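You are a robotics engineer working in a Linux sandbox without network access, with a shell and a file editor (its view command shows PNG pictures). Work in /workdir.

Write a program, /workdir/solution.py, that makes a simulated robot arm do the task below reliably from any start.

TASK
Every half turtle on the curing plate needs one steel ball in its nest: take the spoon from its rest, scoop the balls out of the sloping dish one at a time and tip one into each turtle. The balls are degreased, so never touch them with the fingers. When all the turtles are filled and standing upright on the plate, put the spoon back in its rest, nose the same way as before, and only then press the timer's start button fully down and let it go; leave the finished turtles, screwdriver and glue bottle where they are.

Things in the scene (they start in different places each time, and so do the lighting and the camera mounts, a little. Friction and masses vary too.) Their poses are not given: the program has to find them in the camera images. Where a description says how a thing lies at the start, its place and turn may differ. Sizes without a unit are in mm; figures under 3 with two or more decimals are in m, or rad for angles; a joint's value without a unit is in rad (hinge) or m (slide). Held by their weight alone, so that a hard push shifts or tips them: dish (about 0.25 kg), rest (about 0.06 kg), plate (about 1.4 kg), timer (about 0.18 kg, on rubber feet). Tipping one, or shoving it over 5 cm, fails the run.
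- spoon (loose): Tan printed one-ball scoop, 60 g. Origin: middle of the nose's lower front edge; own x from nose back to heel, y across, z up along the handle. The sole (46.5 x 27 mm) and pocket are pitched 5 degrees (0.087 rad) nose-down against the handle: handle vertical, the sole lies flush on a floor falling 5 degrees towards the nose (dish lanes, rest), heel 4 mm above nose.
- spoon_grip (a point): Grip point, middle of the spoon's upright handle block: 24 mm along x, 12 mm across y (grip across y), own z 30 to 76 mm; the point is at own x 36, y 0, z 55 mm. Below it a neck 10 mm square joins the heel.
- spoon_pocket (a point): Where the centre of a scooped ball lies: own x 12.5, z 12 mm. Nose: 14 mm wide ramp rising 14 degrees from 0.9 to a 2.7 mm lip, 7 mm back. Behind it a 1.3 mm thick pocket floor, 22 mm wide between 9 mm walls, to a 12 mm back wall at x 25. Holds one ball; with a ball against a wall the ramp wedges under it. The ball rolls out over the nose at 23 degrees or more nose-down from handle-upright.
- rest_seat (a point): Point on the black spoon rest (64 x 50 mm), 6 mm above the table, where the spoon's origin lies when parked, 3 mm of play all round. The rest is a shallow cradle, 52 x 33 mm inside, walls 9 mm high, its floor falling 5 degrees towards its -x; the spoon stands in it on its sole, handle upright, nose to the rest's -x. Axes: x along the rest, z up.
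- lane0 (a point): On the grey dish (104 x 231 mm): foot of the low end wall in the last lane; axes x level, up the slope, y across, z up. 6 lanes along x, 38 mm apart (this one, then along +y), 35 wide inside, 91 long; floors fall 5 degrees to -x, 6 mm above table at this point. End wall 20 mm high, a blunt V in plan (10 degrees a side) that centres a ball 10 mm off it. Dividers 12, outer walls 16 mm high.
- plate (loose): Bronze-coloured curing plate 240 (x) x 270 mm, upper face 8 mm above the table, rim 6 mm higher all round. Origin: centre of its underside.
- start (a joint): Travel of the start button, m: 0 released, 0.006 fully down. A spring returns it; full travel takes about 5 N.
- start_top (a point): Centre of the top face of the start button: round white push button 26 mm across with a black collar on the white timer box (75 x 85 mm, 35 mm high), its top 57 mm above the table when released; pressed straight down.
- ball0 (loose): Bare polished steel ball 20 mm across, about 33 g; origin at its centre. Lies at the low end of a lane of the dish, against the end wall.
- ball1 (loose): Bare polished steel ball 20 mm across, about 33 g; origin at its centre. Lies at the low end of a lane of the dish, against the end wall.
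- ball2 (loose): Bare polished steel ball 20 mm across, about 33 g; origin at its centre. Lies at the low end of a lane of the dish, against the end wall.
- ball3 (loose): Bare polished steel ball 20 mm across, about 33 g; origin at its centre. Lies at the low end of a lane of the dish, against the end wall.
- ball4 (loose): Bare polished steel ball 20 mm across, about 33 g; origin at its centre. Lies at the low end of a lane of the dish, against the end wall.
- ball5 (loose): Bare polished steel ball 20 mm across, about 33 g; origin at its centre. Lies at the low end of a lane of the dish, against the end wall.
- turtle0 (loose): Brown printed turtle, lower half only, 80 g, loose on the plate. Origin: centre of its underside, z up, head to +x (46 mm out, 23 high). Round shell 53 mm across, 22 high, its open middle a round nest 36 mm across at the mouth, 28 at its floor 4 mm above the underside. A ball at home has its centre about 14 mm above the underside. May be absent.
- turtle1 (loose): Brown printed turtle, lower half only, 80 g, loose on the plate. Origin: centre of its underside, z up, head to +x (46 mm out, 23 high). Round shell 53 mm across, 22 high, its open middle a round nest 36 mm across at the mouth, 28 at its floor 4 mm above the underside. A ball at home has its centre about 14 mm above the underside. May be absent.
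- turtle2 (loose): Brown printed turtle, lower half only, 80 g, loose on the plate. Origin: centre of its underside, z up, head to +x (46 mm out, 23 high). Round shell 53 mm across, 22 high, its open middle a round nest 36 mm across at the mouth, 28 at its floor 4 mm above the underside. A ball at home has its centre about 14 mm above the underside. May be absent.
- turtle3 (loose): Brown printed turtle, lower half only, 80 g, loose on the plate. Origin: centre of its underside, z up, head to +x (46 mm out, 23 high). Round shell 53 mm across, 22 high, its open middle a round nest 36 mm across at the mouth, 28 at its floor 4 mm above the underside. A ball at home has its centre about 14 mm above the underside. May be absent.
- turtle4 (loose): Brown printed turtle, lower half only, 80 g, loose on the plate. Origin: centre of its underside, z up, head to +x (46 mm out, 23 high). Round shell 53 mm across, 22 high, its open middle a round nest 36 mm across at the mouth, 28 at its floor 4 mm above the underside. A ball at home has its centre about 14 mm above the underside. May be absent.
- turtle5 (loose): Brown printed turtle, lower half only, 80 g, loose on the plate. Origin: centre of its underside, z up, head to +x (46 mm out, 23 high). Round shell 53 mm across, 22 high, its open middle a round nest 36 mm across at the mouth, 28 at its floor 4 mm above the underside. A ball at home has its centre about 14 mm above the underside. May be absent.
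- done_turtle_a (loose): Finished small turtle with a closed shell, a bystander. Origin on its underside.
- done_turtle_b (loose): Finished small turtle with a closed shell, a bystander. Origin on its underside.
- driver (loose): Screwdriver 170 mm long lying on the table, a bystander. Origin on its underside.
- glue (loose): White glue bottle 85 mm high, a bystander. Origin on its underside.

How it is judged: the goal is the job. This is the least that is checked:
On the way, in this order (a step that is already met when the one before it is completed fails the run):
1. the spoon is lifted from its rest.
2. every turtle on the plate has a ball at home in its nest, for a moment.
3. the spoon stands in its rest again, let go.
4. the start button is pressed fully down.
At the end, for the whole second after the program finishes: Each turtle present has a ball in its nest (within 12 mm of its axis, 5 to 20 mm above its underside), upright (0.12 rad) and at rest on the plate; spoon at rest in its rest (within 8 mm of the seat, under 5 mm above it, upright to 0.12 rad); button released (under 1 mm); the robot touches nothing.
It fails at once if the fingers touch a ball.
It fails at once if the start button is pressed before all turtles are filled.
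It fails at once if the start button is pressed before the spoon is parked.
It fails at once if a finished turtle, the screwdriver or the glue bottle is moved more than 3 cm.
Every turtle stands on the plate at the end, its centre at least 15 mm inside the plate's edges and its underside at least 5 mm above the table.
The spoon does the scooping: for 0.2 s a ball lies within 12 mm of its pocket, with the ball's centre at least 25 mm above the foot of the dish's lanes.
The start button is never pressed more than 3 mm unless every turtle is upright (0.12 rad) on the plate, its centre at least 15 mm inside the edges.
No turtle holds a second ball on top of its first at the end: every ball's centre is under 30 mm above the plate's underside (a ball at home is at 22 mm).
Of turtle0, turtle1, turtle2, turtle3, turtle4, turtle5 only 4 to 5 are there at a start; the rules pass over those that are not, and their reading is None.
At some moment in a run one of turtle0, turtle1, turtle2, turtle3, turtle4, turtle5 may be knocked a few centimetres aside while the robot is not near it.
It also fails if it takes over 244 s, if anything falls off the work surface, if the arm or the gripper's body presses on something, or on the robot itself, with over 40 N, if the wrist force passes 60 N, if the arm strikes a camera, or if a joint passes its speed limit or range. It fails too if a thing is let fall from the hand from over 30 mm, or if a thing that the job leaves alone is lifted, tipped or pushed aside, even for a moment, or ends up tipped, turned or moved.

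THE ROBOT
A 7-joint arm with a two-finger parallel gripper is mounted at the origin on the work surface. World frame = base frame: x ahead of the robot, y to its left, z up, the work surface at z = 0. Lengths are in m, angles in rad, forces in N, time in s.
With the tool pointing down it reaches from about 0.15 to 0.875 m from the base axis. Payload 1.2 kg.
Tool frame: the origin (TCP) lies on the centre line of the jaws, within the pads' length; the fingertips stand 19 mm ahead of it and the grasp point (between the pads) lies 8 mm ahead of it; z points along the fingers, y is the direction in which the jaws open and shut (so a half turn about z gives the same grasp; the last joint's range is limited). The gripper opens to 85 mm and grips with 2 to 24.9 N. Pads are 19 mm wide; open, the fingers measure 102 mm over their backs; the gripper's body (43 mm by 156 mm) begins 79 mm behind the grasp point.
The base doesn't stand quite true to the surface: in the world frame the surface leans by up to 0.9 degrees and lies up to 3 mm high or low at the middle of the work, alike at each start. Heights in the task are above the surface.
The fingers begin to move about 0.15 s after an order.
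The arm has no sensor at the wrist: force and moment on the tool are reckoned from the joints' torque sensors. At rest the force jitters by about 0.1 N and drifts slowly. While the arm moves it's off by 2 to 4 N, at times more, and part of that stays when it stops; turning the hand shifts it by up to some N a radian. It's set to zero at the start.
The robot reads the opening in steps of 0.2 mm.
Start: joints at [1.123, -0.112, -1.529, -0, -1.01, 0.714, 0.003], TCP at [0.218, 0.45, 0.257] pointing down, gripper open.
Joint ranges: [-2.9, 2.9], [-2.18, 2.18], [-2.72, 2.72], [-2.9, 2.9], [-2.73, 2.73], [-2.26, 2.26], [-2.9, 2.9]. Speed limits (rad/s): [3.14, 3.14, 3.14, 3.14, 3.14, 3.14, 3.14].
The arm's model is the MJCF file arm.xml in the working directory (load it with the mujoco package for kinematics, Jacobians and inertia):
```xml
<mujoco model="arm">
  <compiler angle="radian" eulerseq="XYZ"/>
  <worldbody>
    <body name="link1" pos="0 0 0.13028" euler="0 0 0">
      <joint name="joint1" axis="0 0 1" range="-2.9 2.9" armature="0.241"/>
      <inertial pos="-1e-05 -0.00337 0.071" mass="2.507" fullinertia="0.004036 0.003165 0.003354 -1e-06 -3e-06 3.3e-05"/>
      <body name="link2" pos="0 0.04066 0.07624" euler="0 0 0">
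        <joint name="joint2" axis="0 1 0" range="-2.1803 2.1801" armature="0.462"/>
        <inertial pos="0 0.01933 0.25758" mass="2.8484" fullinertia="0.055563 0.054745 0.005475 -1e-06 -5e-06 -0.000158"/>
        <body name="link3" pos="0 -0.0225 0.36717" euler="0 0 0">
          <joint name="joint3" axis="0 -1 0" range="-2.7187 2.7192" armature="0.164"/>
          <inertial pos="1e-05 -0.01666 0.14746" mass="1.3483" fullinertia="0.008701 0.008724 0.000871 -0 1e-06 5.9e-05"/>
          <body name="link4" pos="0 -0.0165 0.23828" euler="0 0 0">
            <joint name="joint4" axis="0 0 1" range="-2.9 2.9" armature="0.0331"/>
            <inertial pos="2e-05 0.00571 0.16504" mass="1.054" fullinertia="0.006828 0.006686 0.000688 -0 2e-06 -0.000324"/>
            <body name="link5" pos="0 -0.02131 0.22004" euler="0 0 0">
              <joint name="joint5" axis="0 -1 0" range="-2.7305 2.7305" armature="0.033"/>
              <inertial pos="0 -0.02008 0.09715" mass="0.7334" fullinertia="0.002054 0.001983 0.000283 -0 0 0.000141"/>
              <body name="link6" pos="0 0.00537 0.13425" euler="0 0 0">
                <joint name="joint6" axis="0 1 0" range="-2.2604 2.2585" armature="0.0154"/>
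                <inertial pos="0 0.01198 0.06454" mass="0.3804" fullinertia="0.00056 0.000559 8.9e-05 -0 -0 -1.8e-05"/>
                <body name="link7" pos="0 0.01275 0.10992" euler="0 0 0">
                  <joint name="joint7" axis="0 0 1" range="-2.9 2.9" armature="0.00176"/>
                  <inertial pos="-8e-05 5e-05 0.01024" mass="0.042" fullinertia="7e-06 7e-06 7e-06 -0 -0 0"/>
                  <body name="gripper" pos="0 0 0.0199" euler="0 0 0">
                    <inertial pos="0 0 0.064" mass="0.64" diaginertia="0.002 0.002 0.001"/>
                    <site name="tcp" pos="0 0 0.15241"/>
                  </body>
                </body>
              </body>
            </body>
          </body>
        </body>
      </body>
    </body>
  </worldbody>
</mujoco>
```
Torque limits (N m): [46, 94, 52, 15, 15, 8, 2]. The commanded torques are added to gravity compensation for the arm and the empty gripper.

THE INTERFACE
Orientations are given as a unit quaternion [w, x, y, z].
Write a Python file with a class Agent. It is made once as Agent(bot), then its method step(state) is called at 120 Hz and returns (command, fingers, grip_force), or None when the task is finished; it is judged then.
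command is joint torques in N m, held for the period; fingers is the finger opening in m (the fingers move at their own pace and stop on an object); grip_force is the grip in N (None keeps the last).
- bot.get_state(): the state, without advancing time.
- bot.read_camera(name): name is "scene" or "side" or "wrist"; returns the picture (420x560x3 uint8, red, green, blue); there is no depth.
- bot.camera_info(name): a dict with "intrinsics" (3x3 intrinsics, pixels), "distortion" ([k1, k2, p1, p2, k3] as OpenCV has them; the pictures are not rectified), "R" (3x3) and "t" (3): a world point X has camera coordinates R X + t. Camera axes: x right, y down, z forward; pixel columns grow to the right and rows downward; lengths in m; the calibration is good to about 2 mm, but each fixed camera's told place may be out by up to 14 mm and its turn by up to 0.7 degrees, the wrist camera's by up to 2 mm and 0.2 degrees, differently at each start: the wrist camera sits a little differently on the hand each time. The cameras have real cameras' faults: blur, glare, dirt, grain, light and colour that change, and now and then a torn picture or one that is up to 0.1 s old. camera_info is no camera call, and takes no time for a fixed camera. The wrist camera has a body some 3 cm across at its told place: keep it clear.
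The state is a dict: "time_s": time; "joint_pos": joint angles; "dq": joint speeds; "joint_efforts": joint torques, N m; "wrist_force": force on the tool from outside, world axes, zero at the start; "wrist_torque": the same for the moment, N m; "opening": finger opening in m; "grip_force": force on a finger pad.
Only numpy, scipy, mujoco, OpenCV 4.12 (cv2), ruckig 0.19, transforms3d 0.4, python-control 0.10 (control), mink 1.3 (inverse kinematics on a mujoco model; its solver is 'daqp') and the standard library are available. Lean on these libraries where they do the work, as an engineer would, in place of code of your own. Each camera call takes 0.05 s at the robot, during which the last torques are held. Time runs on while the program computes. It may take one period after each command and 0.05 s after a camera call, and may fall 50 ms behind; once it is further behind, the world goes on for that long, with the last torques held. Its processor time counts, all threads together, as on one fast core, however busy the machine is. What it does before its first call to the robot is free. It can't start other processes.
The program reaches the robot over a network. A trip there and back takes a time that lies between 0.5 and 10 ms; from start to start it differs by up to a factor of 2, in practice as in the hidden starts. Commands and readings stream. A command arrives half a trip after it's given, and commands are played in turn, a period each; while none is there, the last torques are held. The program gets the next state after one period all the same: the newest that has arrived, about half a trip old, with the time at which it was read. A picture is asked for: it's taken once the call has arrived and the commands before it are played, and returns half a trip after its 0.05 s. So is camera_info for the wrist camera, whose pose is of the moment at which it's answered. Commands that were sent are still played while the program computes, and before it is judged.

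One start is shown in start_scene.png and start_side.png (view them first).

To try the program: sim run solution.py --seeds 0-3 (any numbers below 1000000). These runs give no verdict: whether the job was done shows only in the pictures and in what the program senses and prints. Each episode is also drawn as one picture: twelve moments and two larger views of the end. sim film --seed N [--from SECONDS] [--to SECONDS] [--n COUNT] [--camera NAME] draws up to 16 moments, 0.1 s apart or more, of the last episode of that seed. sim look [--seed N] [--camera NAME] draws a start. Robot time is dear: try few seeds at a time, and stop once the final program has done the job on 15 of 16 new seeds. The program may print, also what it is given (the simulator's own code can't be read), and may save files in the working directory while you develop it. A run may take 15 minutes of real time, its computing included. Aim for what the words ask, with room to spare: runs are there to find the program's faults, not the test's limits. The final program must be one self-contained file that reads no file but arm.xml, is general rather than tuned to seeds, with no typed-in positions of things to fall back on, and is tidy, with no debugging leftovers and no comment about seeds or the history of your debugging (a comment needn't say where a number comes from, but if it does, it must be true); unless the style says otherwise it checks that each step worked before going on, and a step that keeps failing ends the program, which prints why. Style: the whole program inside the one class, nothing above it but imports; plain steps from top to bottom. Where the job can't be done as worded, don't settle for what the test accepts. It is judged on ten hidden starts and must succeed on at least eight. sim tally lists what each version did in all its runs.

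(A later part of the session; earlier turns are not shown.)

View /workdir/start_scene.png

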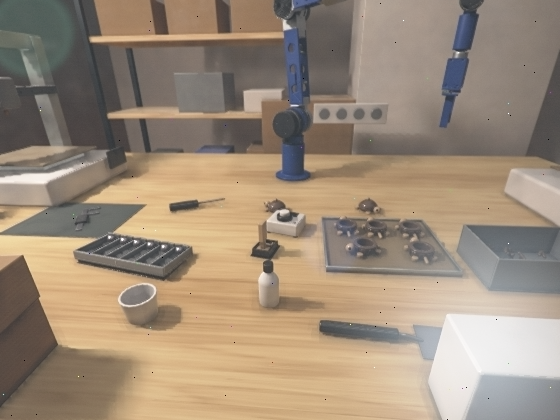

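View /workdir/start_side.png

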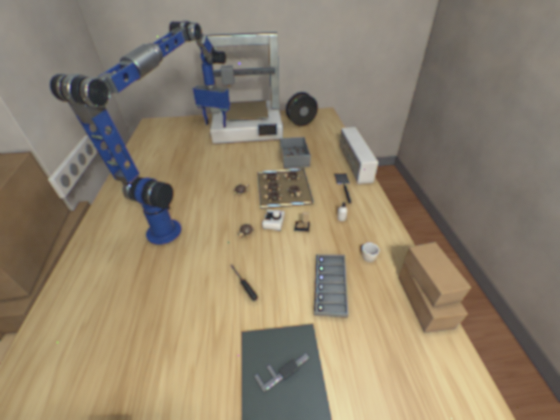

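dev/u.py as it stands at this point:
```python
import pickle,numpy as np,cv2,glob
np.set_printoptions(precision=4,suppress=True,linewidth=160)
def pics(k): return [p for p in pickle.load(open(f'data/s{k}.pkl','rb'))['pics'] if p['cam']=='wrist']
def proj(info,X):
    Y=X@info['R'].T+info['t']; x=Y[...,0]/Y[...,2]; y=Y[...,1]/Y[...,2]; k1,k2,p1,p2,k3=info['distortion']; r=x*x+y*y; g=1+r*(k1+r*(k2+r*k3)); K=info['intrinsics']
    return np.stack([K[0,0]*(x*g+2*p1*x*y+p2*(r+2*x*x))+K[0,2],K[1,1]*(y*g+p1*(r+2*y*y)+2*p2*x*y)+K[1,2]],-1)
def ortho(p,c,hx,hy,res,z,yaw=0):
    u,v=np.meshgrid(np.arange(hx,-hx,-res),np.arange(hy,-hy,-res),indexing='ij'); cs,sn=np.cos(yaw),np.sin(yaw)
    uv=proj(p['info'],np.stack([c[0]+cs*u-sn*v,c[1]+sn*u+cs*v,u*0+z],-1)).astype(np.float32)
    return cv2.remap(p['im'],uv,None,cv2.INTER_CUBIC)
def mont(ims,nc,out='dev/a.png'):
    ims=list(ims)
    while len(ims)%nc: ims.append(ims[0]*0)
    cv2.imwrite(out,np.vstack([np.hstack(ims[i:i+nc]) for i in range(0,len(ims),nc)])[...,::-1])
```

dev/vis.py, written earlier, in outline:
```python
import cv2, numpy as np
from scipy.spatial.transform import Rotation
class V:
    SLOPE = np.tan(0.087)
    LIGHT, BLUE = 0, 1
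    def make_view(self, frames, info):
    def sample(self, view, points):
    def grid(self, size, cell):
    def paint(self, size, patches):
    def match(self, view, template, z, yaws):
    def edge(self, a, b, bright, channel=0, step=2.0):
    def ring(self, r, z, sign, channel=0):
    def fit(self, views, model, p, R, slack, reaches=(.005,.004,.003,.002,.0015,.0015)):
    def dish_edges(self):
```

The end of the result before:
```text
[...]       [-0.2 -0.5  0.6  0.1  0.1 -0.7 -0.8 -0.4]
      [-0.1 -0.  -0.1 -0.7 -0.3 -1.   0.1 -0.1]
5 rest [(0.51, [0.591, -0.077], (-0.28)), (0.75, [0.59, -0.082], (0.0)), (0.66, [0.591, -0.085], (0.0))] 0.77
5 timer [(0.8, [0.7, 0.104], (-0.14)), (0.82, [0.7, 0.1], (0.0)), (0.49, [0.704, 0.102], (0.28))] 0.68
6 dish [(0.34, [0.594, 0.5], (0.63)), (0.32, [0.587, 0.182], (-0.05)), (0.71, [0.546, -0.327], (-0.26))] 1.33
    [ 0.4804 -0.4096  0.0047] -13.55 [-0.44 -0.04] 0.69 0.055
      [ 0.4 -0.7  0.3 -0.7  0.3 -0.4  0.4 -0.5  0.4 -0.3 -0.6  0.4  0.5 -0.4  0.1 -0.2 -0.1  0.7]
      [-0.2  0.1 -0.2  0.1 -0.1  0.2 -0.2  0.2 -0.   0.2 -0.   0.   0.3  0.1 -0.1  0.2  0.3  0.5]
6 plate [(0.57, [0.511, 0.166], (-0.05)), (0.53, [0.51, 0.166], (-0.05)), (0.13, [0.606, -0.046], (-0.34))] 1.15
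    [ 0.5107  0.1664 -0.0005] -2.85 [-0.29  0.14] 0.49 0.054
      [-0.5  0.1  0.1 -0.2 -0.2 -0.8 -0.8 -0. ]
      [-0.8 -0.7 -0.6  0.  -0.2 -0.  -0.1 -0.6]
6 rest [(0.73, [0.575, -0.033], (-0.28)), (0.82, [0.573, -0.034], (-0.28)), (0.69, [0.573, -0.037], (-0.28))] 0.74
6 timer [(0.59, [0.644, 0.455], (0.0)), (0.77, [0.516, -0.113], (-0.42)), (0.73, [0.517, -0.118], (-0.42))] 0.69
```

```bash
cd /workdir; cat > dev/t3.py <<'E'
from u import *; from vis import *
v=V(); ims=[]
PL={1:(.479,-.3,0),2:(.512,-.3,-.03),3:(.621,.208,-.134),4:(.577,.208,-.096),5:(.482,-.282,-.137),6:(.511,.166,-.05)}
def nest_map(view,grid):
    light=cv2.GaussianBlur(v.sample(view,grid)[...,0],(0,0),.8)
    g=np.stack(np.gradient(light),-1); g/=np.linalg.norm(g,axis=-1,keepdims=True)+.006
    k=v.grid((60,60),1)[...,:2]; r=np.linalg.norm(k,axis=-1,keepdims=True)+1e-6
    out=[]
    for rad in (18,26):
        w=np.exp(-.5*((r-rad)/.8)**2); ker=(k/r*w/w.sum()).astype(np.float32)
        out.append(sum(cv2.filter2D(g[...,i],-1,ker[...,i]) for i in range(2)))
    return light,out
for k in range(1,7):
    P=pics(k); x,y,a=PL[k]; R=Rotation.from_euler('z',a).as_matrix(); grid=v.grid((.24,.27),.001)@R.T+[x,y,.028]
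    for i in ((0,1,6) if y>0 else (2,3,1)):
        w=v.make_view([P[i]['im']],P[i]['info']); light,(s1,s2)=nest_map(w,grid); s=s1+.5*s2; o=[]; s0=s.copy()
        for j in range(7):
            _,t,_,c=cv2.minMaxLoc(s); o.append((round(t,2),round(float(s1[c[::-1]]),2))); cv2.circle(s,c,45,-1,-1)
        print(k,i,o)
        ims+= [np.repeat(np.clip(f*255,0,255).astype(np.uint8)[...,None],3,2) for f in (light,s0)]
mont(ims,6)
E
export PYTHONPATH=dev:$PYTHONPATH; python dev/t3.py
```

View /workdir/dev/a.png

```text
1 2 [(0.89, 0.87), (0.81, 0.83), (0.79, 0.89), (0.76, 0.85), (0.51, 0.49), (0.49, 0.41), (0.46, 0.31)]
1 3 [(0.88, 0.87), (0.77, 0.9), (0.74, 0.9), (0.54, 0.37), (0.51, 0.46), (0.47, 0.34), (0.4, 0.3)]
1 1 [(0.9, 0.82), (0.88, 0.87), (0.82, 0.87), (0.76, 0.85), (0.46, 0.39), (0.42, 0.28), (0.38, 0.24)]
2 2 [(0.77, 0.87), (0.77, 0.75), (0.7, 0.81), (0.66, 0.62), (0.6, 0.53), (0.46, 0.36), (0.41, 0.34)]
2 3 [(0.84, 0.85), (0.84, 0.82), (0.77, 0.87), (0.58, 0.53), (0.46, 0.35), (0.43, 0.33), (0.43, 0.35)]
2 1 [(0.68, 0.56), (0.63, 0.53), (0.53, 0.4), (0.53, 0.41), (0.52, 0.45), (0.5, 0.39), (0.49, 0.44)]
3 0 [(0.77, 0.83), (0.76, 0.84), (0.74, 0.84), (0.74, 0.83), (0.72, 0.78), (0.33, 0.25), (0.33, 0.3)]
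3 1 [(0.74, 0.85), (0.73, 0.83), (0.72, 0.82), (0.7, 0.82), (0.67, 0.8), (0.45, 0.44), (0.43, 0.36)]
3 6 [(0.78, 0.86), (0.75, 0.86), (0.74, 0.84), (0.71, 0.75), (0.69, 0.85), (0.53, 0.4), (0.47, 0.32)]
4 0 [(0.88, 0.88), (0.83, 0.82), (0.8, 0.82), (0.8, 0.8), (0.37, 0.33), (0.33, 0.3), (0.29, 0.21)]
4 1 [(0.9, 0.83), (0.88, 0.86), (0.81, 0.87), (0.81, 0.85), (0.46, 0.31), (0.43, 0.4), (0.38, 0.37)]
4 6 [(0.89, 0.89), (0.87, 0.82), (0.79, 0.86), (0.79, 0.86), (0.53, 0.47), (0.49, 0.36), (0.45, 0.38)]
5 2 [(0.85, 0.86), (0.77, 0.87), (0.75, 0.84), (0.75, 0.84), (0.69, 0.78), (0.48, 0.39), (0.48, 0.33)]
5 3 [(0.83, 0.89), (0.82, 0.88), (0.78, 0.9), (0.75, 0.9), (0.53, 0.42), (0.51, 0.36), (0.46, 0.37)]
5 1 [(0.85, 0.79), (0.7, 0.69), (0.67, 0.82), (0.65, 0.75), (0.6, 0.64), (0.55, 0.52), (0.5, 0.36)]
6 0 [(0.82, 0.86), (0.78, 0.82), (0.73, 0.87), (0.71, 0.81), (0.69, 0.8), (0.36, 0.31), (0.35, 0.28)]
6 1 [(0.82, 0.79), (0.77, 0.87), (0.77, 0.87), (0.68, 0.83), (0.52, 0.66), (0.49, 0.46), (0.43, 0.33)]
6 6 [(0.8, 0.87), (0.73, 0.78), (0.69, 0.88), (0.68, 0.76), (0.6, 0.52), (0.53, 0.52), (0.38, 0.36)]
```

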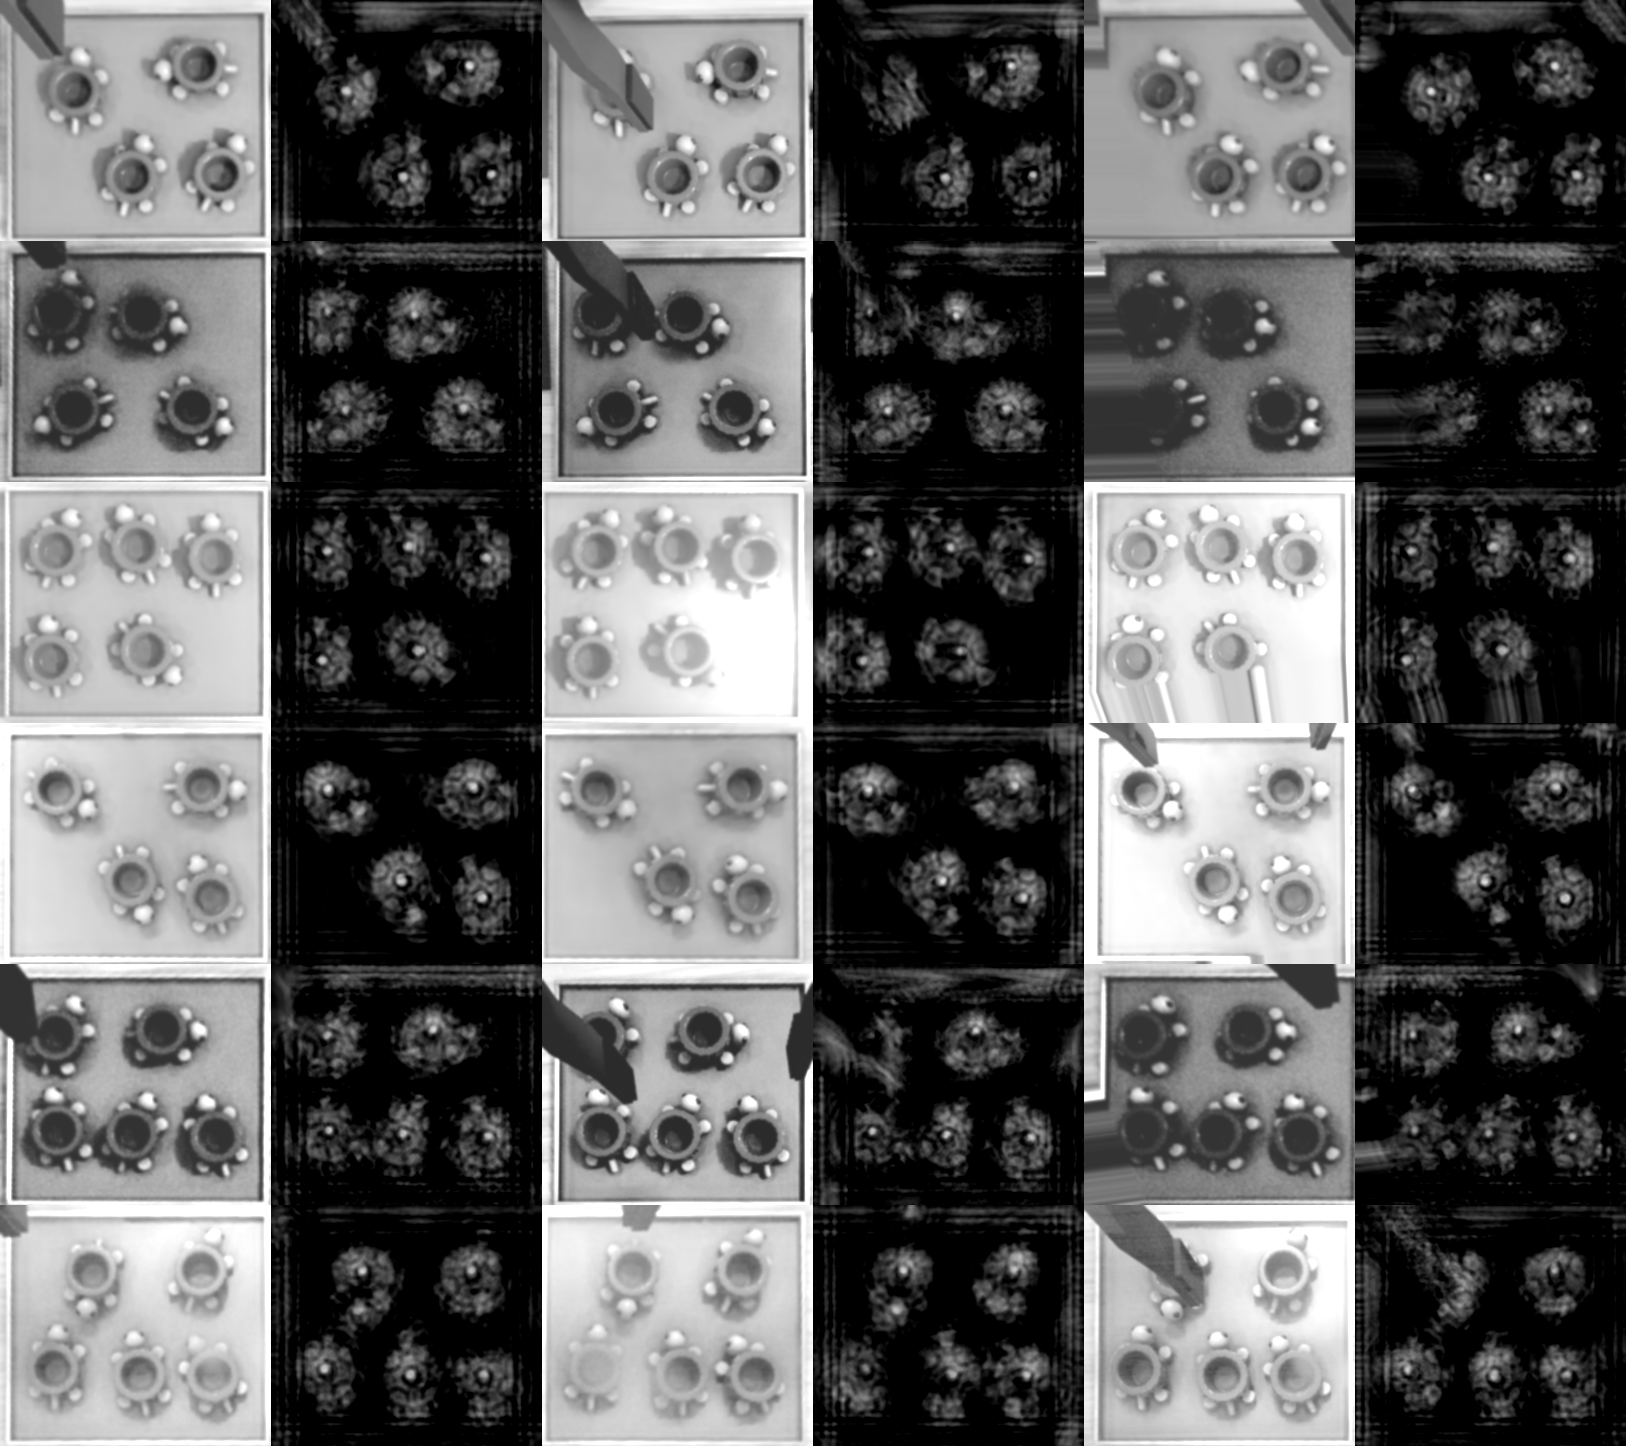

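```bash
cd /workdir; cat > solution.py <<'E'
import cv2
import mink
import mujoco
import numpy as np
import ruckig
from scipy.spatial.transform import Rotation


class Agent:
    """Scoops a steel ball into every half turtle, parks the spoon and starts the timer.

    The job is the generator job(); each `yield` in it is one control period.
    A pose is [x, y, z, yaw, tilt] of the working point: the TCP, or the spoon's origin
    while the spoon is held. Yaw is the spoon's x (nose to heel); tilt is nose-down.
    Everything is found with the wrist camera. Shapes are in mm, all else in m and rad.
    """

    DT = 1 / 120
    SLOPE = np.tan(0.087)                     # lane floors, rest floor and the spoon's sole
    CAMERA = np.array([0.079, 0.009, 0.133])  # roughly, from the TCP; for aiming only
    GRIP = np.array([0.036, 0.0, 0.063])      # TCP in the spoon's frame, pads on the grip point
    FINGERTIP = 0.019
    CLEAR = 0.105                             # height that clears everything on the table
    LIGHT, BLUE = 0, 1                        # channels of a prepared picture

    # The joints have play and friction: damp both motor and link speed, feed friction forward.
    KP = np.array([330, 640, 500, 43, 40, 30, 2.3])
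    KI = KP * [0.9, 3, 3.5, 1.4, 3, 0.8, 2.5]
    KD_MOTOR = np.array([8, 21, 12, 0.9, 1.6, 0.45, 0.07])
    KD_LINK = np.array([8.5, 10, 5.6, 0.25, 0.34, 0.35, 0.028])
    FRICTION = np.array([0.88, 2.9, 2.4, 0.1, 0.26, 0.14, 0.03])
    VISCOUS = np.array([0.8, 0.8, 0.8, 0.25, 0.25, 0.25, 0.22])

    class Failed(Exception):
        """A step did not work and the job can't go on."""

    def __init__(self, bot):
        cv2.setNumThreads(1)
        self.bot = bot
        self.model = mujoco.MjModel.from_xml_path("arm.xml")
        self.model.opt.gravity[:] = 0
        self.data = mujoco.MjData(self.model)
        self.reference = mink.Configuration(self.model)
        self.hand_task = mink.FrameTask("tcp", "site", position_cost=1.0, orientation_cost=0.3)
        self.posture_task = mink.PostureTask(self.model, cost=2e-3 * np.array([0, 1, 1, 0, 1, 1, 0]))
        self.limits = [mink.ConfigurationLimit(self.model)]
        self.build_shapes()

        self.state = bot.get_state()
        self.offset = np.zeros(3)             # working point from the TCP, in the hand's axes
        self.payload = 0.0
        self.fingers = 0.085
        self.integral = np.zeros(7)
        self.force = np.zeros(3)
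        self.speed = np.zeros(7)
        self.reference.update(self.state["joint_pos"])
        self.posture_task.set_target(self.state["joint_pos"])
        self.sense(self.state)
        self.pose = np.r_[self.point, np.arctan2(self.hand[1, 0], self.hand[0, 0]), 0]
        for _ in range(5):
            self.follow()
        self.speed = np.zeros(7)
        self.steps = self.job()

    def step(self, state):
        self.sense(state)
        try:
            next(self.steps)
        except StopIteration:
            return None
        except self.Failed as reason:
            print(f"Stopped at {state['time_s']:.1f} s: {reason}")
            return None
        self.follow()
        return self.torques(), self.fingers, 24.0

    # ------------------------------------------------------------------ the job

    def job(self):
        yield from self.survey()
        yield from self.measure_plate()
        yield from self.find_turtles()
        yield from self.measure_dish()
        yield from self.take_spoon()
        yield from self.fill_turtles()
        yield from self.park_spoon()
        yield from self.press_button()
        print(f"Done: {len(self.turtles)} turtles filled, spoon parked, timer started.")

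    def survey(self):
        """Find plate, dish, timer and rest roughly, in three pictures from high up."""
        views = []
        for y in (0.25, 0.0, -0.25):
            views.append((yield from self.look([0.64, y, 0.0], height=0.51)))
        found = {}
        for name, (template, z, span, step, radius) in self.templates.items():
            yaws = np.radians(np.arange(-span, span + 1, step))
            matches = []
            for view in views:
                matches.append((yield from self.match(view, template, z, yaws, found.values())))
            score, centre, yaw = max(matches, key=lambda match: match[0])
            self.note(name, score, centre, yaw)
            if score < 0.35:
                raise self.Failed(f"the {name} was not found")
            found[name] = (centre, self.turn(yaw), radius)
        self.plate = self.shifted(found["plate"], [0, 0, -0.014])
        self.dish = self.shifted(found["dish"], [-0.044, -0.095, -0.014])
        self.rest = self.shifted(found["rest"], [0, 0, -0.010])
        self.button = self.shifted(found["timer"], [0, 0, 0.012])

    def look_twice(self, thing, middle, height, apart):
        """Two pictures of a thing from either side, which together give its height."""
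        views = []
        for side in (1, -1):
            above = self.place(thing, np.add(middle, [0, side * apart / 2, 0]))
            views.append((yield from self.look(above, height, self.yaw(thing))))
        return views

    def measure_plate(self):
        self.plate_views = yield from self.look_twice(self.plate, [-0.04, 0, 0], 0.42, 0.12)
        self.plate = yield from self.fit("plate", self.plate_views, self.plate, [20, 20, 5, 10, 10, 200])

    def find_turtles(self):
        nests = yield from self.nests(self.plate_views, self.place(self.plate, [0, 0, 0.030]), (0.21, 0.24))
        self.note("nests", nests)
        self.turtles = [centre for score, centre in nests[:5] if score > 0.6]
        if len(self.turtles) < 4:
            raise self.Failed("fewer than four turtles were found on the plate")

    def measure_dish(self):
        views = yield from self.look_twice(self.dish, [0.05, 0.095, 0], 0.27, 0.10)
        self.dish = yield from self.fit("dish", views, self.dish, [20, 20, 5, 10, 10, 200])

    def look_at_rest(self):
        view = yield from self.look(self.place(self.rest, [-0.02, 0, 0]), 0.26, self.yaw(self.rest))
        self.rest = yield from self.fit("rest", [view], self.rest, [20, 20, 0.01, 0.01, 0.01, 200])
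        return view

    def take_spoon(self):
        self.rest[0][2] = (self.plate[0][2] + self.dish[0][2] - 0.006) / 2
        yield from self.look_at_rest()
        view = yield from self.look_at_rest()
        spoon = yield from self.fit("spoon", [view], self.shifted(self.rest, [-0.023, 0, 0.006]), [20, 20, 0.01, 0.01, 0.01, 200])
        self.fingers = 0.036
        grip = np.r_[self.place(spoon, self.GRIP), self.yaw(spoon), 0]
        yield from self.travel(grip + [0, 0, 0.055, 0, 0])
        yield from self.move(grip, 0.06)
        yield from self.settle()
        self.fingers = 0.0
        yield from self.wait(1.0)
        self.note("opening", self.state["opening"])
        if not 0.010 < self.state["opening"] < 0.014:
            raise self.Failed("the spoon's handle is not between the fingers")
        offset = self.hand.T @ (spoon[0] - self.point)
        self.note("offset", offset)
        self.work_with([offset[0], 0, offset[2]], payload=0.6)
        yield from self.picture()
        yield from self.move(self.pose + [0, 0, 0.02, 0, 0], 0.04)
        yield from self.picture()

    def look_at_dish(self):
        view = yield from self.look(self.place(self.dish, [0.04, 0.095, 0]), 0.30, self.yaw(self.dish))
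        self.dish = yield from self.fit("dish", [view], self.dish, [20, 20, 0.01, 0.01, 0.01, 200])

    def look_at_turtle(self, index):
        view = yield from self.look(self.turtles[index] + [0.015, 0, -0.03], 0.30)
        nests = yield from self.nests([view], self.turtles[index], (0.12, 0.12))
        self.note("turtle", index, nests[:2])
        nests = [centre for score, centre in nests if score > 0.6]
        self.turtles[index] = min(nests, key=lambda centre: np.linalg.norm(centre - self.turtles[index]))

    def fill_turtles(self):
        yield from self.look_at_dish()
        for index in range(min(2, len(self.turtles))):
            yield from self.scoop(index)
            yield from self.look_at_dish()
            yield from self.look_at_turtle(index)
            yield from self.pour(self.turtles[index])
            yield from self.look_at_turtle(index)

    def scoop(self, lane):
        def nose_at(x, above):
            return np.r_[self.place(self.dish, [x, 0.038 * lane, x * self.SLOPE + above]), self.yaw(self.dish), 0.015]

        def nose():
            return self.dish[1].T @ (self.point - self.dish[0]) - [0, 0.038 * lane, 0]

        yield from self.travel(nose_at(0.030, 0.030))
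        yield from self.move(nose_at(0.030, 0.005), 0.05)
        if not (yield from self.touch(0.010)):
            raise self.Failed("no lane floor")
        floor = nose()[2] - nose()[0] * self.SLOPE
        self.note("floor", floor, nose())
        yield from self.move(nose_at(0.028, floor + 0.0004), 0.02)
        yield from self.move(nose_at(-0.008, floor + 0.0004), 0.015, until=lambda: nose()[0] < 0.0)
        self.note("slid", nose(), self.pose[:3] - self.point)
        yield from self.wait(0.4)
        self.note("slid", nose(), self.pose[:3] - self.point)
        yield from self.move(nose_at(0.004, floor + 0.007) - [0, 0, 0, 0, 0.12], 0.02)
        yield from self.move(nose_at(0.008, 0.03) - [0, 0, 0, 0, 0.12], 0.06)

    def pour(self, nest):
        yaw = np.arctan2(nest[1], nest[0])
        over = np.r_[nest + self.turn(yaw) @ [0.011, 0, 0.003], yaw, 0.2]
        yield from self.travel(over + [0, 0, 0.02, 0, 0])
        yield from self.move(over, 0.04)
        yield from self.move(over + [0, 0, 0, 0, 0.38], 0.06)
        yield from self.wait(0.6)
        yield from self.move(over + [0, 0, 0.03, 0, 0.2], 0.1)

    def park_spoon(self):
        yield from self.look_at_rest()
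        seat = np.r_[self.place(self.rest, [-0.023, 0, 0.006]), self.yaw(self.rest), 0]
        yield from self.travel(seat + [0, 0, 0.025, 0, 0])
        yield from self.move(seat + [0, 0, 0.005, 0, 0], 0.03)
        yield from self.touch(0.010)
        self.note("seat", self.point - seat[:3])
        self.fingers = 0.036
        self.work_with([0, 0, 0], payload=0.0)
        yield from self.wait(0.8)
        yield from self.move(self.pose + [0, 0, 0.05, 0, 0], 0.08)
        view = yield from self.look_at_rest()
        spoon = yield from self.fit("spoon", [view], self.shifted(self.rest, [-0.023, 0, 0.006]), [20, 20, 0.01, 0.01, 0.01, 200])

    def press_button(self):
        views = yield from self.look_twice(self.button, [0, 0, -0.057], 0.27, 0.08)
        self.button = yield from self.fit("button", views, self.button, [20, 20, 5, 0.01, 0.01, 0.01])
        self.fingers = 0.0
        top = np.r_[self.button[0] + [0, 0, self.FINGERTIP], self.pose[3], 0]
        yield from self.travel(top + [0, 0, 0.03, 0, 0])
        yield from self.move(top + [0, 0, 0.005, 0, 0], 0.05)
        yield from self.wait(0.5)
        free = self.force[2]
        yield from self.move(top - [0, 0, 0.018, 0, 0], 0.008, until=lambda: self.force[2] - free > 11)
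        yield from self.wait(0.2)
        self.note("press", self.point - top[:3], self.force[2] - free)
        yield from self.move(top + [0, 0, 0.06, 0, 0], 0.08)

    def note(self, *args):
        pass

    # ------------------------------------------------------------------ motion

    def travel(self, goal):
        """Go up to a clear height, across, and down to the goal."""
        clear = self.CLEAR + (0 if self.payload else self.FINGERTIP)
        if self.pose[2] < clear:
            yield from self.move(np.r_[self.pose[:2], clear, self.pose[3:]])
        yield from self.move(np.r_[goal[:2], max(goal[2], clear), goal[3:]])
        yield from self.move(goal)

    def move(self, goal, speed=0.35, until=None):
        """Move the working point in a straight line; True if `until` ended it early."""
        plan, path = ruckig.InputParameter(5), ruckig.Trajectory(5)
        plan.current_position, plan.target_position = self.pose, goal
        plan.synchronization = ruckig.Synchronization.Phase
        plan.max_velocity = [speed] * 3 + [1.0, min(0.7, 6 * speed)]
        plan.max_acceleration = [0.8] * 3 + [2.5, 2.0]
        plan.max_jerk = [4.0] * 3 + [12.0, 10.0]
        ruckig.Ruckig(5).calculate(plan, path)
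        for time in np.arange(self.DT, path.duration + self.DT, self.DT):
            if until and until():
                return True
            self.pose = np.array(path.at_time(min(time, path.duration))[0])
            yield
        return False

    def touch(self, depth):
        """Creep down until the working point stays behind; True if it met something."""
        return (yield from self.move(self.pose - [0, 0, depth, 0, 0], 0.006,
                                     until=lambda: self.point[2] - self.pose[2] > 0.001))

    def wait(self, seconds):
        for _ in range(round(seconds / self.DT)):
            yield

    def settle(self):
        """Wait, for a second at most, until the hand has stopped drifting."""
        for _ in range(7):
            before = self.point
            yield from self.wait(0.15)
            if np.linalg.norm(self.point - before) < 0.0003:
                return

    def work_with(self, offset, payload):
        """Change the working point without moving the hand."""
        self.pose[:3] += self.turn(*self.pose[3:]) @ (offset - self.offset)
        self.offset, self.payload = np.array(offset, float), payload

    def sense(self, state):
        elapsed = max(state["time_s"] - self.state["time_s"], self.DT)
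        self.link_speed = (state["joint_pos"] - self.state["joint_pos"]) / elapsed
        self.state = state
        self.force += 0.1 * (state["wrist_force"] - self.force)
        self.data.qpos[:], self.data.qvel[:] = state["joint_pos"], self.speed
        mujoco.mj_forward(self.model, self.data)
        self.hand = self.data.site_xmat[0].reshape(3, 3) * [-1, 1, -1]
        self.point = self.data.site_xpos[0] + self.hand @ self.offset

    def follow(self):
        """Bring the joint reference to the commanded pose."""
        hand = self.turn(*self.pose[3:])
        self.hand_task.set_target(mink.SE3.from_rotation_and_translation(
            mink.SO3.from_matrix(hand * [-1, 1, -1]), self.pose[:3] - hand @ self.offset))
        self.last_speed = self.speed
        self.speed = mink.solve_ik(self.reference, [self.hand_task, self.posture_task], self.DT,
                                   "daqp", damping=1e-9, limits=self.limits)
        self.reference.integrate_inplace(self.speed, self.DT)

    def torques(self):
        inertia, jacobian = np.zeros((7, 7)), np.zeros((3, 7))
        mujoco.mj_fullM(self.model, self.data, inertia)
        mujoco.mj_jacSite(self.model, self.data, jacobian, None, 0)
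        error = self.reference.q - self.speed * self.DT - self.state["joint_pos"]
        self.integral += self.KI * error * self.DT
        return (inertia @ (self.speed - self.last_speed) / self.DT + self.data.qfrc_bias
                + self.FRICTION * np.tanh(self.speed / 0.004) + self.VISCOUS * self.speed
                + self.payload * jacobian[2] + self.KP * error + self.integral
                + self.KD_MOTOR * (self.last_speed - self.state["dq"])
                + self.KD_LINK * (self.last_speed - self.link_speed))

    # ------------------------------------------------------------------ frames: a thing is (origin, axes)

    @staticmethod
    def turn(yaw, tilt=0.0):
        return Rotation.from_euler("ZY", [yaw, -tilt]).as_matrix()

    @staticmethod
    def yaw(thing):
        return np.arctan2(thing[1][1, 0], thing[1][0, 0])

    @staticmethod
    def place(thing, local):
        return thing[0] + thing[1] @ local

    def shifted(self, thing, local):
        return self.place(thing, local), thing[1]

    # ------------------------------------------------------------------ vision

    def look(self, spot, height, yaw=0.0):
        """Take a picture with the camera at a height above a spot."""
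        goal = np.add(spot, [0, 0, height]) + self.turn(yaw) @ (self.offset - self.CAMERA)
        yield from self.travel(np.r_[goal, yaw, 0])
        return (yield from self.picture())

    def picture(self):
        """The median of three frames, which outvotes a torn one, with the camera's pose."""
        yield from self.settle()
        frames = []
        for count in range(3):
            frames.append(self.bot.read_camera("wrist"))
            yield
            if count == 0:
                info = self.bot.camera_info("wrist")
            yield from self.wait(0.025)
        return self.prepare(frames, info)

    def prepare(self, frames, info):
        """Scale the colours to the table's and keep two channels: lightness and blueness."""
        a, b, c = frames
        raw = np.maximum(np.minimum(a, b), np.minimum(np.maximum(a, b), c))
        raw = cv2.GaussianBlur(raw.astype(np.float32), (0, 0), 0.6) + 1.5
        table = np.percentile(raw[:260:4, ::4].reshape(-1, 3), 70, axis=0).astype(np.float32)
        image = cv2.transform(cv2.pow(raw / table, 0.6), np.float32([[0.45, 0.4, 0.15], [-2, 0, 2]]))
        return dict(info, image=image, eye=-info["R"].T @ info["t"])

    @staticmethod
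    def sample(view, points):
        """What the picture shows at a two-dimensional array of world points."""
        seen = (points @ view["R"].T + view["t"]).astype(np.float32)
        x, y = seen[..., 0] / seen[..., 2], seen[..., 1] / seen[..., 2]
        k1, k2, p1, p2, k3 = view["distortion"].tolist()
        (fx, _, cx), (_, fy, cy), _ = view["intrinsics"].tolist()
        r2 = np.minimum(x * x + y * y, 1.2)
        radial = 1 + r2 * (k1 + r2 * (k2 + r2 * k3))
        u = fx * (x * radial + 2 * p1 * x * y + p2 * (r2 + 2 * x * x)) + cx
        v = fy * (y * radial + 2 * p2 * x * y + p1 * (r2 + 2 * y * y)) + cy
        return cv2.remap(view["image"], u, v, cv2.INTER_LINEAR, borderMode=cv2.BORDER_REPLICATE)

    @staticmethod
    def grid(size, cell):
        """Level points about the origin; rows run with x, columns with y."""
        ticks = [np.arange(-round(side / 2 / cell), round(side / 2 / cell) + 1) * cell for side in size]
        x, y = np.meshgrid(*ticks, indexing="ij")
        return np.stack([x, y, np.zeros(x.shape)], axis=-1)

    def match(self, view, template, z, yaws, taken):
        """Best (score, centre, yaw) of a template in a plan view, away from things already found."""
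        cell = 0.002
        centre = np.array([view["eye"][0] - 0.07, view["eye"][1], z])
        grid = self.grid((0.52, 0.64), cell)
        plan = np.clip(self.sample(view, centre + grid), -0.1, 1.1)
        middle = (np.array(plan.shape[1::-1]) - 1) / 2
        rows, columns = (np.array(template.shape[:2]) - 1) // 2
        best = (-1.0, centre, 0.0)
        for yaw in yaws:
            warp = cv2.getRotationMatrix2D(middle, -np.degrees(yaw), 1)
            turned = cv2.warpAffine(plan, warp, plan.shape[1::-1], borderMode=cv2.BORDER_REPLICATE)
            score = cv2.matchTemplate(turned, template, cv2.TM_CCOEFF_NORMED)
            for other, _, radius in taken:
                x, y, _ = self.turn(yaw).T @ (other - centre) / cell
                cv2.circle(score, (round(y + middle[0] - columns), round(x + middle[1] - rows)),
                           round(radius / cell), -1, -1)
            _, top, _, (column, row) = cv2.minMaxLoc(score)
            if top > best[0]:
                best = (top, centre + self.turn(yaw) @ grid[row + rows, column + columns], yaw)
            yield from self.wait(2 * self.DT)
        return best

    def fit(self, name, views, thing, slack):
        """Pull a thing's edges onto those in the pictures; slack is how free its six axes are (mm, mrad)."""
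        edges = self.edges[name]
        middle = edges[:, :3].mean(axis=0)
        channel = edges[:, 9].astype(int)
        centre, axes = self.place(thing, middle), thing[1]
        stiffness, moved = (2 / np.array(slack)) ** 2, np.zeros(6)
        for reach in (0.006, 0.005, 0.004, 0.003, 0.002, 0.0015, 0.0015):
            arm, along, across = (edges[:, :3] - middle) @ axes.T, edges[:, 3:6] @ axes.T, edges[:, 6:9] @ axes.T
            rows, gaps, weights = [], [], []
            for view in views:
                shift, weight = self.find_edges(view, centre + arm, along, across, channel, reach)
                normal = np.cross(along, centre + arm - view["eye"])
                normal /= np.linalg.norm(normal, axis=1, keepdims=True)
                rows.append(np.c_[normal, np.cross(arm, normal)])
                gaps.append(shift * np.sum(normal * across, axis=1))
                weights.append(weight)
                yield
            rows, gaps, weights = np.vstack(rows), np.concatenate(gaps), np.concatenate(weights)
            change = np.zeros(6)
            for scale in (1, 0.5, 0.25, 0.2):
                weighted = rows.T * weights / (1 + ((gaps - rows @ change) / (scale * reach)) ** 2)
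                change = np.linalg.solve(weighted @ rows + np.diag(stiffness), weighted @ gaps - stiffness * moved)
            moved += change
            centre, axes = centre + change[:3], Rotation.from_rotvec(change[3:]).as_matrix() @ axes
        support = np.mean((weights > 0.25) & (abs(gaps - rows @ change) < 0.0007))
        self.note("fit", name, support, centre - axes @ middle, self.yaw((0, axes)), moved * 1000)
        if support < 0.2:
            raise self.Failed(f"the {name} could not be made out from close by")
        return centre - axes @ middle, axes

    def find_edges(self, view, points, along, across, channel, reach):
        """For each point, how far across the picture's edge lies, and how clear it is (0 to 1)."""
        pitch, each = 0.00025, np.arange(len(points))
        steps = np.arange(-reach - 2 * pitch, reach + 2.5 * pitch, pitch)
        lines = points[:, None] + steps[:, None] * across[:, None]
        profile = sum(self.sample(view, lines + side * along[:, None]) for side in (-0.0007, 0, 0.0007)) / 3
        rise = profile[each, 2:, channel] - profile[each, :-2, channel]
        peak = np.argmax(rise[:, 1:-1] * np.exp(-0.5 * (steps[2:-2] / reach) ** 2), axis=1) + 1
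        before, top, after = rise[each, peak - 1], rise[each, peak], rise[each, peak + 1]
        fraction = np.clip(0.5 * (after - before) / np.maximum(2 * top - before - after, 1e-6), -1, 1)
        return steps[peak + 1] + pitch * fraction, np.clip(top / 0.03, 0, 1) ** 2 * (top >= np.maximum(before, after))

    def nests(self, views, centre, size):
        """(score, centre) of the likeliest nest mouths about a point: 36 mm rings, darker inside."""
        points = centre + self.grid(size, 0.001) @ self.plate[1].T
        border = len(self.mouth) // 2
        wide = centre + self.grid(np.add(size, 0.002 * border), 0.001) @ self.plate[1].T
        score = np.zeros(points.shape[:2], np.float32)
        for view in views:
            light = cv2.GaussianBlur(self.sample(view, wide)[..., self.LIGHT], (0, 0), 0.8)
            slope = np.stack(np.gradient(light), axis=-1)
            slope /= np.linalg.norm(slope, axis=-1, keepdims=True) + 0.006
            score = np.maximum(score, cv2.matchTemplate(slope, self.mouth, cv2.TM_CCORR))
            yield from self.wait(2 * self.DT)
        found = []
        for _ in range(6):
            _, top, _, (column, row) = cv2.minMaxLoc(score)
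            found.append((top, points[row, column]))
            cv2.circle(score, (column, row), 48, 0, -1)
        return found

    # ------------------------------------------------------------------ shapes, in mm

    def build_shapes(self):
        # Plan views for the survey: template, its height, yaw span and step in degrees, room it takes.
        o, white, black = (0, 0), (1.1, 0.8), (0.35, 0.3)
        walls = [((0, y), (100, 3), (0.75, 0.8)) for y in range(-114, 115, 38)]
        self.templates = {
            "plate": (self.paint((260, 290), [(o, (240, 270), white), (o, (231, 261), (0.7, 0.1))]), 0.014, 21, 1.5, 0.13),
            "dish": (self.paint((124, 251), [(o, (102, 231), (0.55, 0.6))] + walls), 0.020, 48, 3, 0.07),
            "timer": (self.paint((110, 105), [((-12, 0), (75, 85), white), ((-32, 0), (26, 48), black),
                                              (o, 43, black), (o, 26, white)]), 0.045, 48, 12, 0.05),
            "rest": (self.paint((84, 70), [(o, (64, 50), black), (o, (44, 26), (0.85, 0))]), 0.010, 48, 8, 0.03),
        }

        edge, fall, vee = self.edge, self.SLOPE, np.tan(np.radians(10))
        plate, rest, spoon = [], [], [edge((0, -5, 0.9), (0, 5, 0.9), (1, 0, 0), pitch=1)]
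        dish = [edge((91, -14, 24), (91, 204, 24), (1, 0, 0)), edge((95.5, -14, 24), (95.5, 204, 24), (-1, 0, 0), self.BLUE)]
        for s in (-1, 1):
            for inset, inward in ((0, s), (4.5, -s)):
                x, y = s * (120 - inset), s * (135 - inset)
                plate += [edge((x, -125, 14), (x, 125, 14), (-inward, 0, 0), self.BLUE, 5),
                          edge((-110, y, 14), (110, y, 14), (0, -inward, 0), self.BLUE, 5)]
            for y in range(19, 172, 38):
                dish.append(edge((28, y + 1.5 * s, 12 + 28 * fall), (86, y + 1.5 * s, 12 + 86 * fall), (0, -s, 0)))
            for y, bright, channel in ((95 + 112.5 * s, s, self.LIGHT), (95 + 115.5 * s, -s, self.BLUE)):
                dish.append(edge((20, y, 16 + 20 * fall), (86, y, 16 + 86 * fall), (0, bright, 0), channel))
            for y in range(0, 191, 38):
                for x, bright, channel in ((0, -1, self.LIGHT), (-5, 1, self.BLUE)):
                    dish.append(edge((x + 4 * vee, y + 4 * s, 20), (x + 15 * vee, y + 15 * s, 20), (bright, 0, 0), channel, 2))
            rest += [edge((32 * s, -23, 3), (32 * s, 23, 3), (s, 0, 0), pitch=1.5),
                     edge((-30, 25 * s, 3), (30, 25 * s, 3), (0, s, 0), pitch=1.5)]
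            spoon += [edge((1, 7 * s, 1), (6, 7 * s, 3), (0, -s, 0), pitch=1),
                      edge((8, 13.5 * s, 10), (44, 13.5 * s, 10), (0, -s, 0), pitch=1)]
        angle = np.linspace(0, 2 * np.pi, 48, endpoint=False)
        outward = np.c_[np.cos(angle), np.sin(angle), np.zeros(48)]
        button = np.c_[0.013 * outward, np.cross([0, 0, 1], outward), -outward, np.full(48, self.LIGHT)]
        self.edges = {"plate": np.vstack(plate), "dish": np.vstack(dish), "rest": np.vstack(rest),
                      "spoon": np.vstack(spoon), "button": button}

        spokes = self.grid((42, 42), 1)[..., :2]
        radius = np.linalg.norm(spokes, axis=-1, keepdims=True) + 1e-6
        ring = np.exp(-0.5 * ((radius - 18) / 0.8) ** 2)
        self.mouth = np.float32(spokes / radius * ring / ring.sum())

    def paint(self, size, patches):
        """A template of (centre, rectangle or diameter, colour) patches on the table's colour."""
        points = self.grid(size, 2)[..., :2]
        template = np.full(points.shape, (1, 0), np.float32)
        for centre, shape, colour in patches:
            away = 2 * abs(points - centre)
            template[np.linalg.norm(away, axis=-1) <= shape if np.isscalar(shape) else (away <= shape).all(axis=-1)] = colour
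        return cv2.GaussianBlur(template, (0, 0), 0.7)

    @staticmethod
    def edge(start, end, bright, channel=0, pitch=4):
        """Rows of [point, direction along, direction to the brighter side, channel] on a straight edge."""
        along = np.subtract(end, start, dtype=float)
        points = np.linspace(start, end, int(np.linalg.norm(along) / pitch) + 1) / 1000
        along /= np.linalg.norm(along)
        across = bright - along * (along @ bright)
        return np.c_[points, np.tile(np.r_[along, across / np.linalg.norm(across), channel], (len(points), 1))]
E
cat > dev/tail.py <<'E'

import pickle, os, time, sys, traceback
Base=Agent
class Agent(Base):
    def __init__(s,bot):
        np.set_printoptions(precision=4,suppress=True,linewidth=200)
        s.log=[]; s.pics=[]; s.notes=[]; s.tag=time.time_ns(); s.saved=0
        super().__init__(bot)
    def note(s,*a):
        s.notes.append((s.state['time_s'],a)); print('%.1f'%s.state['time_s'],*[round(float(x),4) if isinstance(x,(float,np.floating)) else x for x in a])
    def prepare(s,frames,info):
        v=super().prepare(frames,info); f=sys._getframe(); names=[]
        while f: names.append(f.f_code.co_name); f=f.f_back
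        s.pics.append(dict(cam='wrist',frames=frames,im=frames[0],info=info,t=s.state['time_s'],who=names[2:6],point=s.point,hand=s.hand,offset=s.offset,things={k:pickle.loads(pickle.dumps(getattr(s,k,None))) for k in ('dish','rest','plate','button','turtles')})); return v
    def dump(s):
        pickle.dump(dict(log=np.array(s.log),pics=s.pics,notes=s.notes),open(f'data/r_{s.tag}.pkl','wb'))
    def step(s,st):
        try: r=super().step(st)
        except Exception: traceback.print_exc(file=sys.stdout); r=None
        if r is None: s.dump(); print('data',s.tag); return None
        s.log.append(np.r_[st['time_s'],s.pose,s.point,st['wrist_force'],st['opening'],r[0],s.reference.q,st['joint_pos']])
        return r
E
cat > dev/run.sh <<'E'
cd /workdir; cat solution.py dev/tail.py > dev/devrun.py; sim run dev/devrun.py --seeds $1 > dev/out.txt 2>&1
python - <<'P'
import re,os
seed=None
for l in open('dev/out.txt'):
    m=re.match(r'seed (\d+):',l)
    if m: seed=m[1]
    m=re.match(r'\s+data (\d+)',l)
    if m: os.rename(f'data/r_{m[1]}.pkl',f'data/sr{seed}.pkl')
P
cat dev/out.txt
E
bash dev/run.sh 3
```

```text
seed 3: ran (99.06 s)
  peaks (forces smoothed over 0.04 s; joint_speed as a share of its limit): {'wrist_N': 12.09, 'joint_speed': 0.4}
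  printed:
    8.6 plate 0.5801 [ 0.4802 -0.2979  0.014 ] 0.0
    10.3 dish 0.7773 [0.5332 0.1853 0.02  ] 0.1571
    10.7 timer 0.8723 [ 0.6805 -0.0035  0.045 ] 0.2094
    11.4 rest 0.7012 [ 0.4684 -0.1014  0.01  ] -0.1396
    15.5 fit plate 0.3659 [ 0.4798 -0.2989 -0.0024] 0.0106 [-0.4554 -1.0464 -2.4268  0.9452 -0.1928 10.5829]
    15.5 nests [(0.913104236125946, array([ 0.4241, -0.2355,  0.0276])), (0.8960586786270142, array([ 0.4504, -0.3603,  0.0275])), (0.7319336533546448, array([ 0.5339, -0.2144,  0.0277])), (0.6794494390487671, array([ 0.5368, -0.3023,  0.0276])), (0.5169400572776794, array([ 0.5839, -0.2168,  0.0277])), (0.46027082204818726, array([ 0.5848, -0.2988,  0.0276]))]
    19.8 fit dish 0.9057 [0.504  0.0842 0.0063] 0.154 [-0.3277 -0.6071  0.9397  5.321  -2.1289 -3.0292]
    21.7 fit rest 0.7708 [ 0.4688 -0.1032 -0.001 ] -0.0723 [ 0.3345 -1.7696 -0.      0.     -0.     67.3601]
    22.8 fit rest 0.7361 [ 0.4686 -0.1032 -0.001 ] -0.0745 [-0.1526 -0.0083 -0.     -0.     -0.     -2.2638]
    22.8 fit spoon 0.8866 [ 0.4456 -0.1013  0.005 ] -0.0751 [-0.0344  0.1384  0.      0.     -0.     -0.5452]
    26.3 opening 0.0118
    26.3 offset [-0.0356 -0.0001 -0.0631]
    31.0 fit dish 0.8496 [0.5038 0.0843 0.0063] 0.1534 [-0.1144  0.032  -0.     -0.     -0.     -0.6281]
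    34.7 floor -0.0004 [0.0297 0.     0.0022]
    37.0 slid [-0.      0.0004 -0.0002] [-0.0028 -0.0009 -0.0001]
    37.4 slid [-0.0003  0.0005 -0.0002] [-0.0025 -0.0009 -0.0001]
    42.1 fit dish 0.8538 [0.5    0.0847 0.0063] 0.1298 [ -1.4993  -0.3629  -0.       0.      -0.     -23.5746]
    45.0 turtle 0 [(0.9153187274932861, array([ 0.4241, -0.2365,  0.0276])), (0.3201310932636261, array([ 0.3745, -0.1811,  0.0277]))]
    53.6 turtle 0 [(0.9233561754226685, array([ 0.4241, -0.2355,  0.0276])), (0.33949050307273865, array([ 0.3745, -0.1811,  0.0277]))]
    58.2 floor -0.0006 [ 0.0297 -0.0004  0.002 ]
    60.7 slid [-0.0001  0.0003 -0.0003] [-0.0037 -0.0008 -0.0002]
    61.1 slid [-0.0004  0.0003 -0.0003] [-0.0034 -0.0007 -0.0002]
    65.5 fit dish 0.8411 [0.4955 0.0853 0.0063] 0.1078 [ -2.2671  -0.233   -0.       0.      -0.     -22.0502]
    68.7 turtle 1 [(0.9111597537994385, array([ 0.4504, -0.3603,  0.0275])), (0.5391120314598083, array([ 0.4979, -0.3158,  0.0276]))]
    77.7 turtle 1 [(0.9115217924118042, array([ 0.4494, -0.3603,  0.0275])), (0.5564340949058533, array([ 0.4979, -0.3158,  0.0276]))]
    80.6 fit rest 0.9444 [ 0.469  -0.1032 -0.001 ] -0.0704 [ 0.4357  0.0267  0.     -0.     -0.      4.1386]
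    85.0 seat [-0.0001  0.     -0.0001]
    88.9 fit rest 0.7639 [ 0.4688 -0.1032 -0.001 ] -0.0735 [-0.2247 -0.0672  0.     -0.     -0.     -3.0885]
    89.0 fit spoon 0.8763 [ 0.446  -0.1013  0.005 ] -0.0628 [ 0.1488  0.4802  0.      0.     -0.     10.6553]
    92.1 fit button 0.8021 [ 0.681  -0.0057  0.0553] 0.2094 [ 0.5087 -2.289  -1.6882 -0.     -0.      0.    ]
    96.6 press [-0.0001 -0.0006 -0.0032] 12.2883
    Done: 4 turtles filled, spoon parked, timer started.
    data 1799215607175030316
seed 3 drawn, picture: /workdir/pics/film_11_3.png
1 run
```

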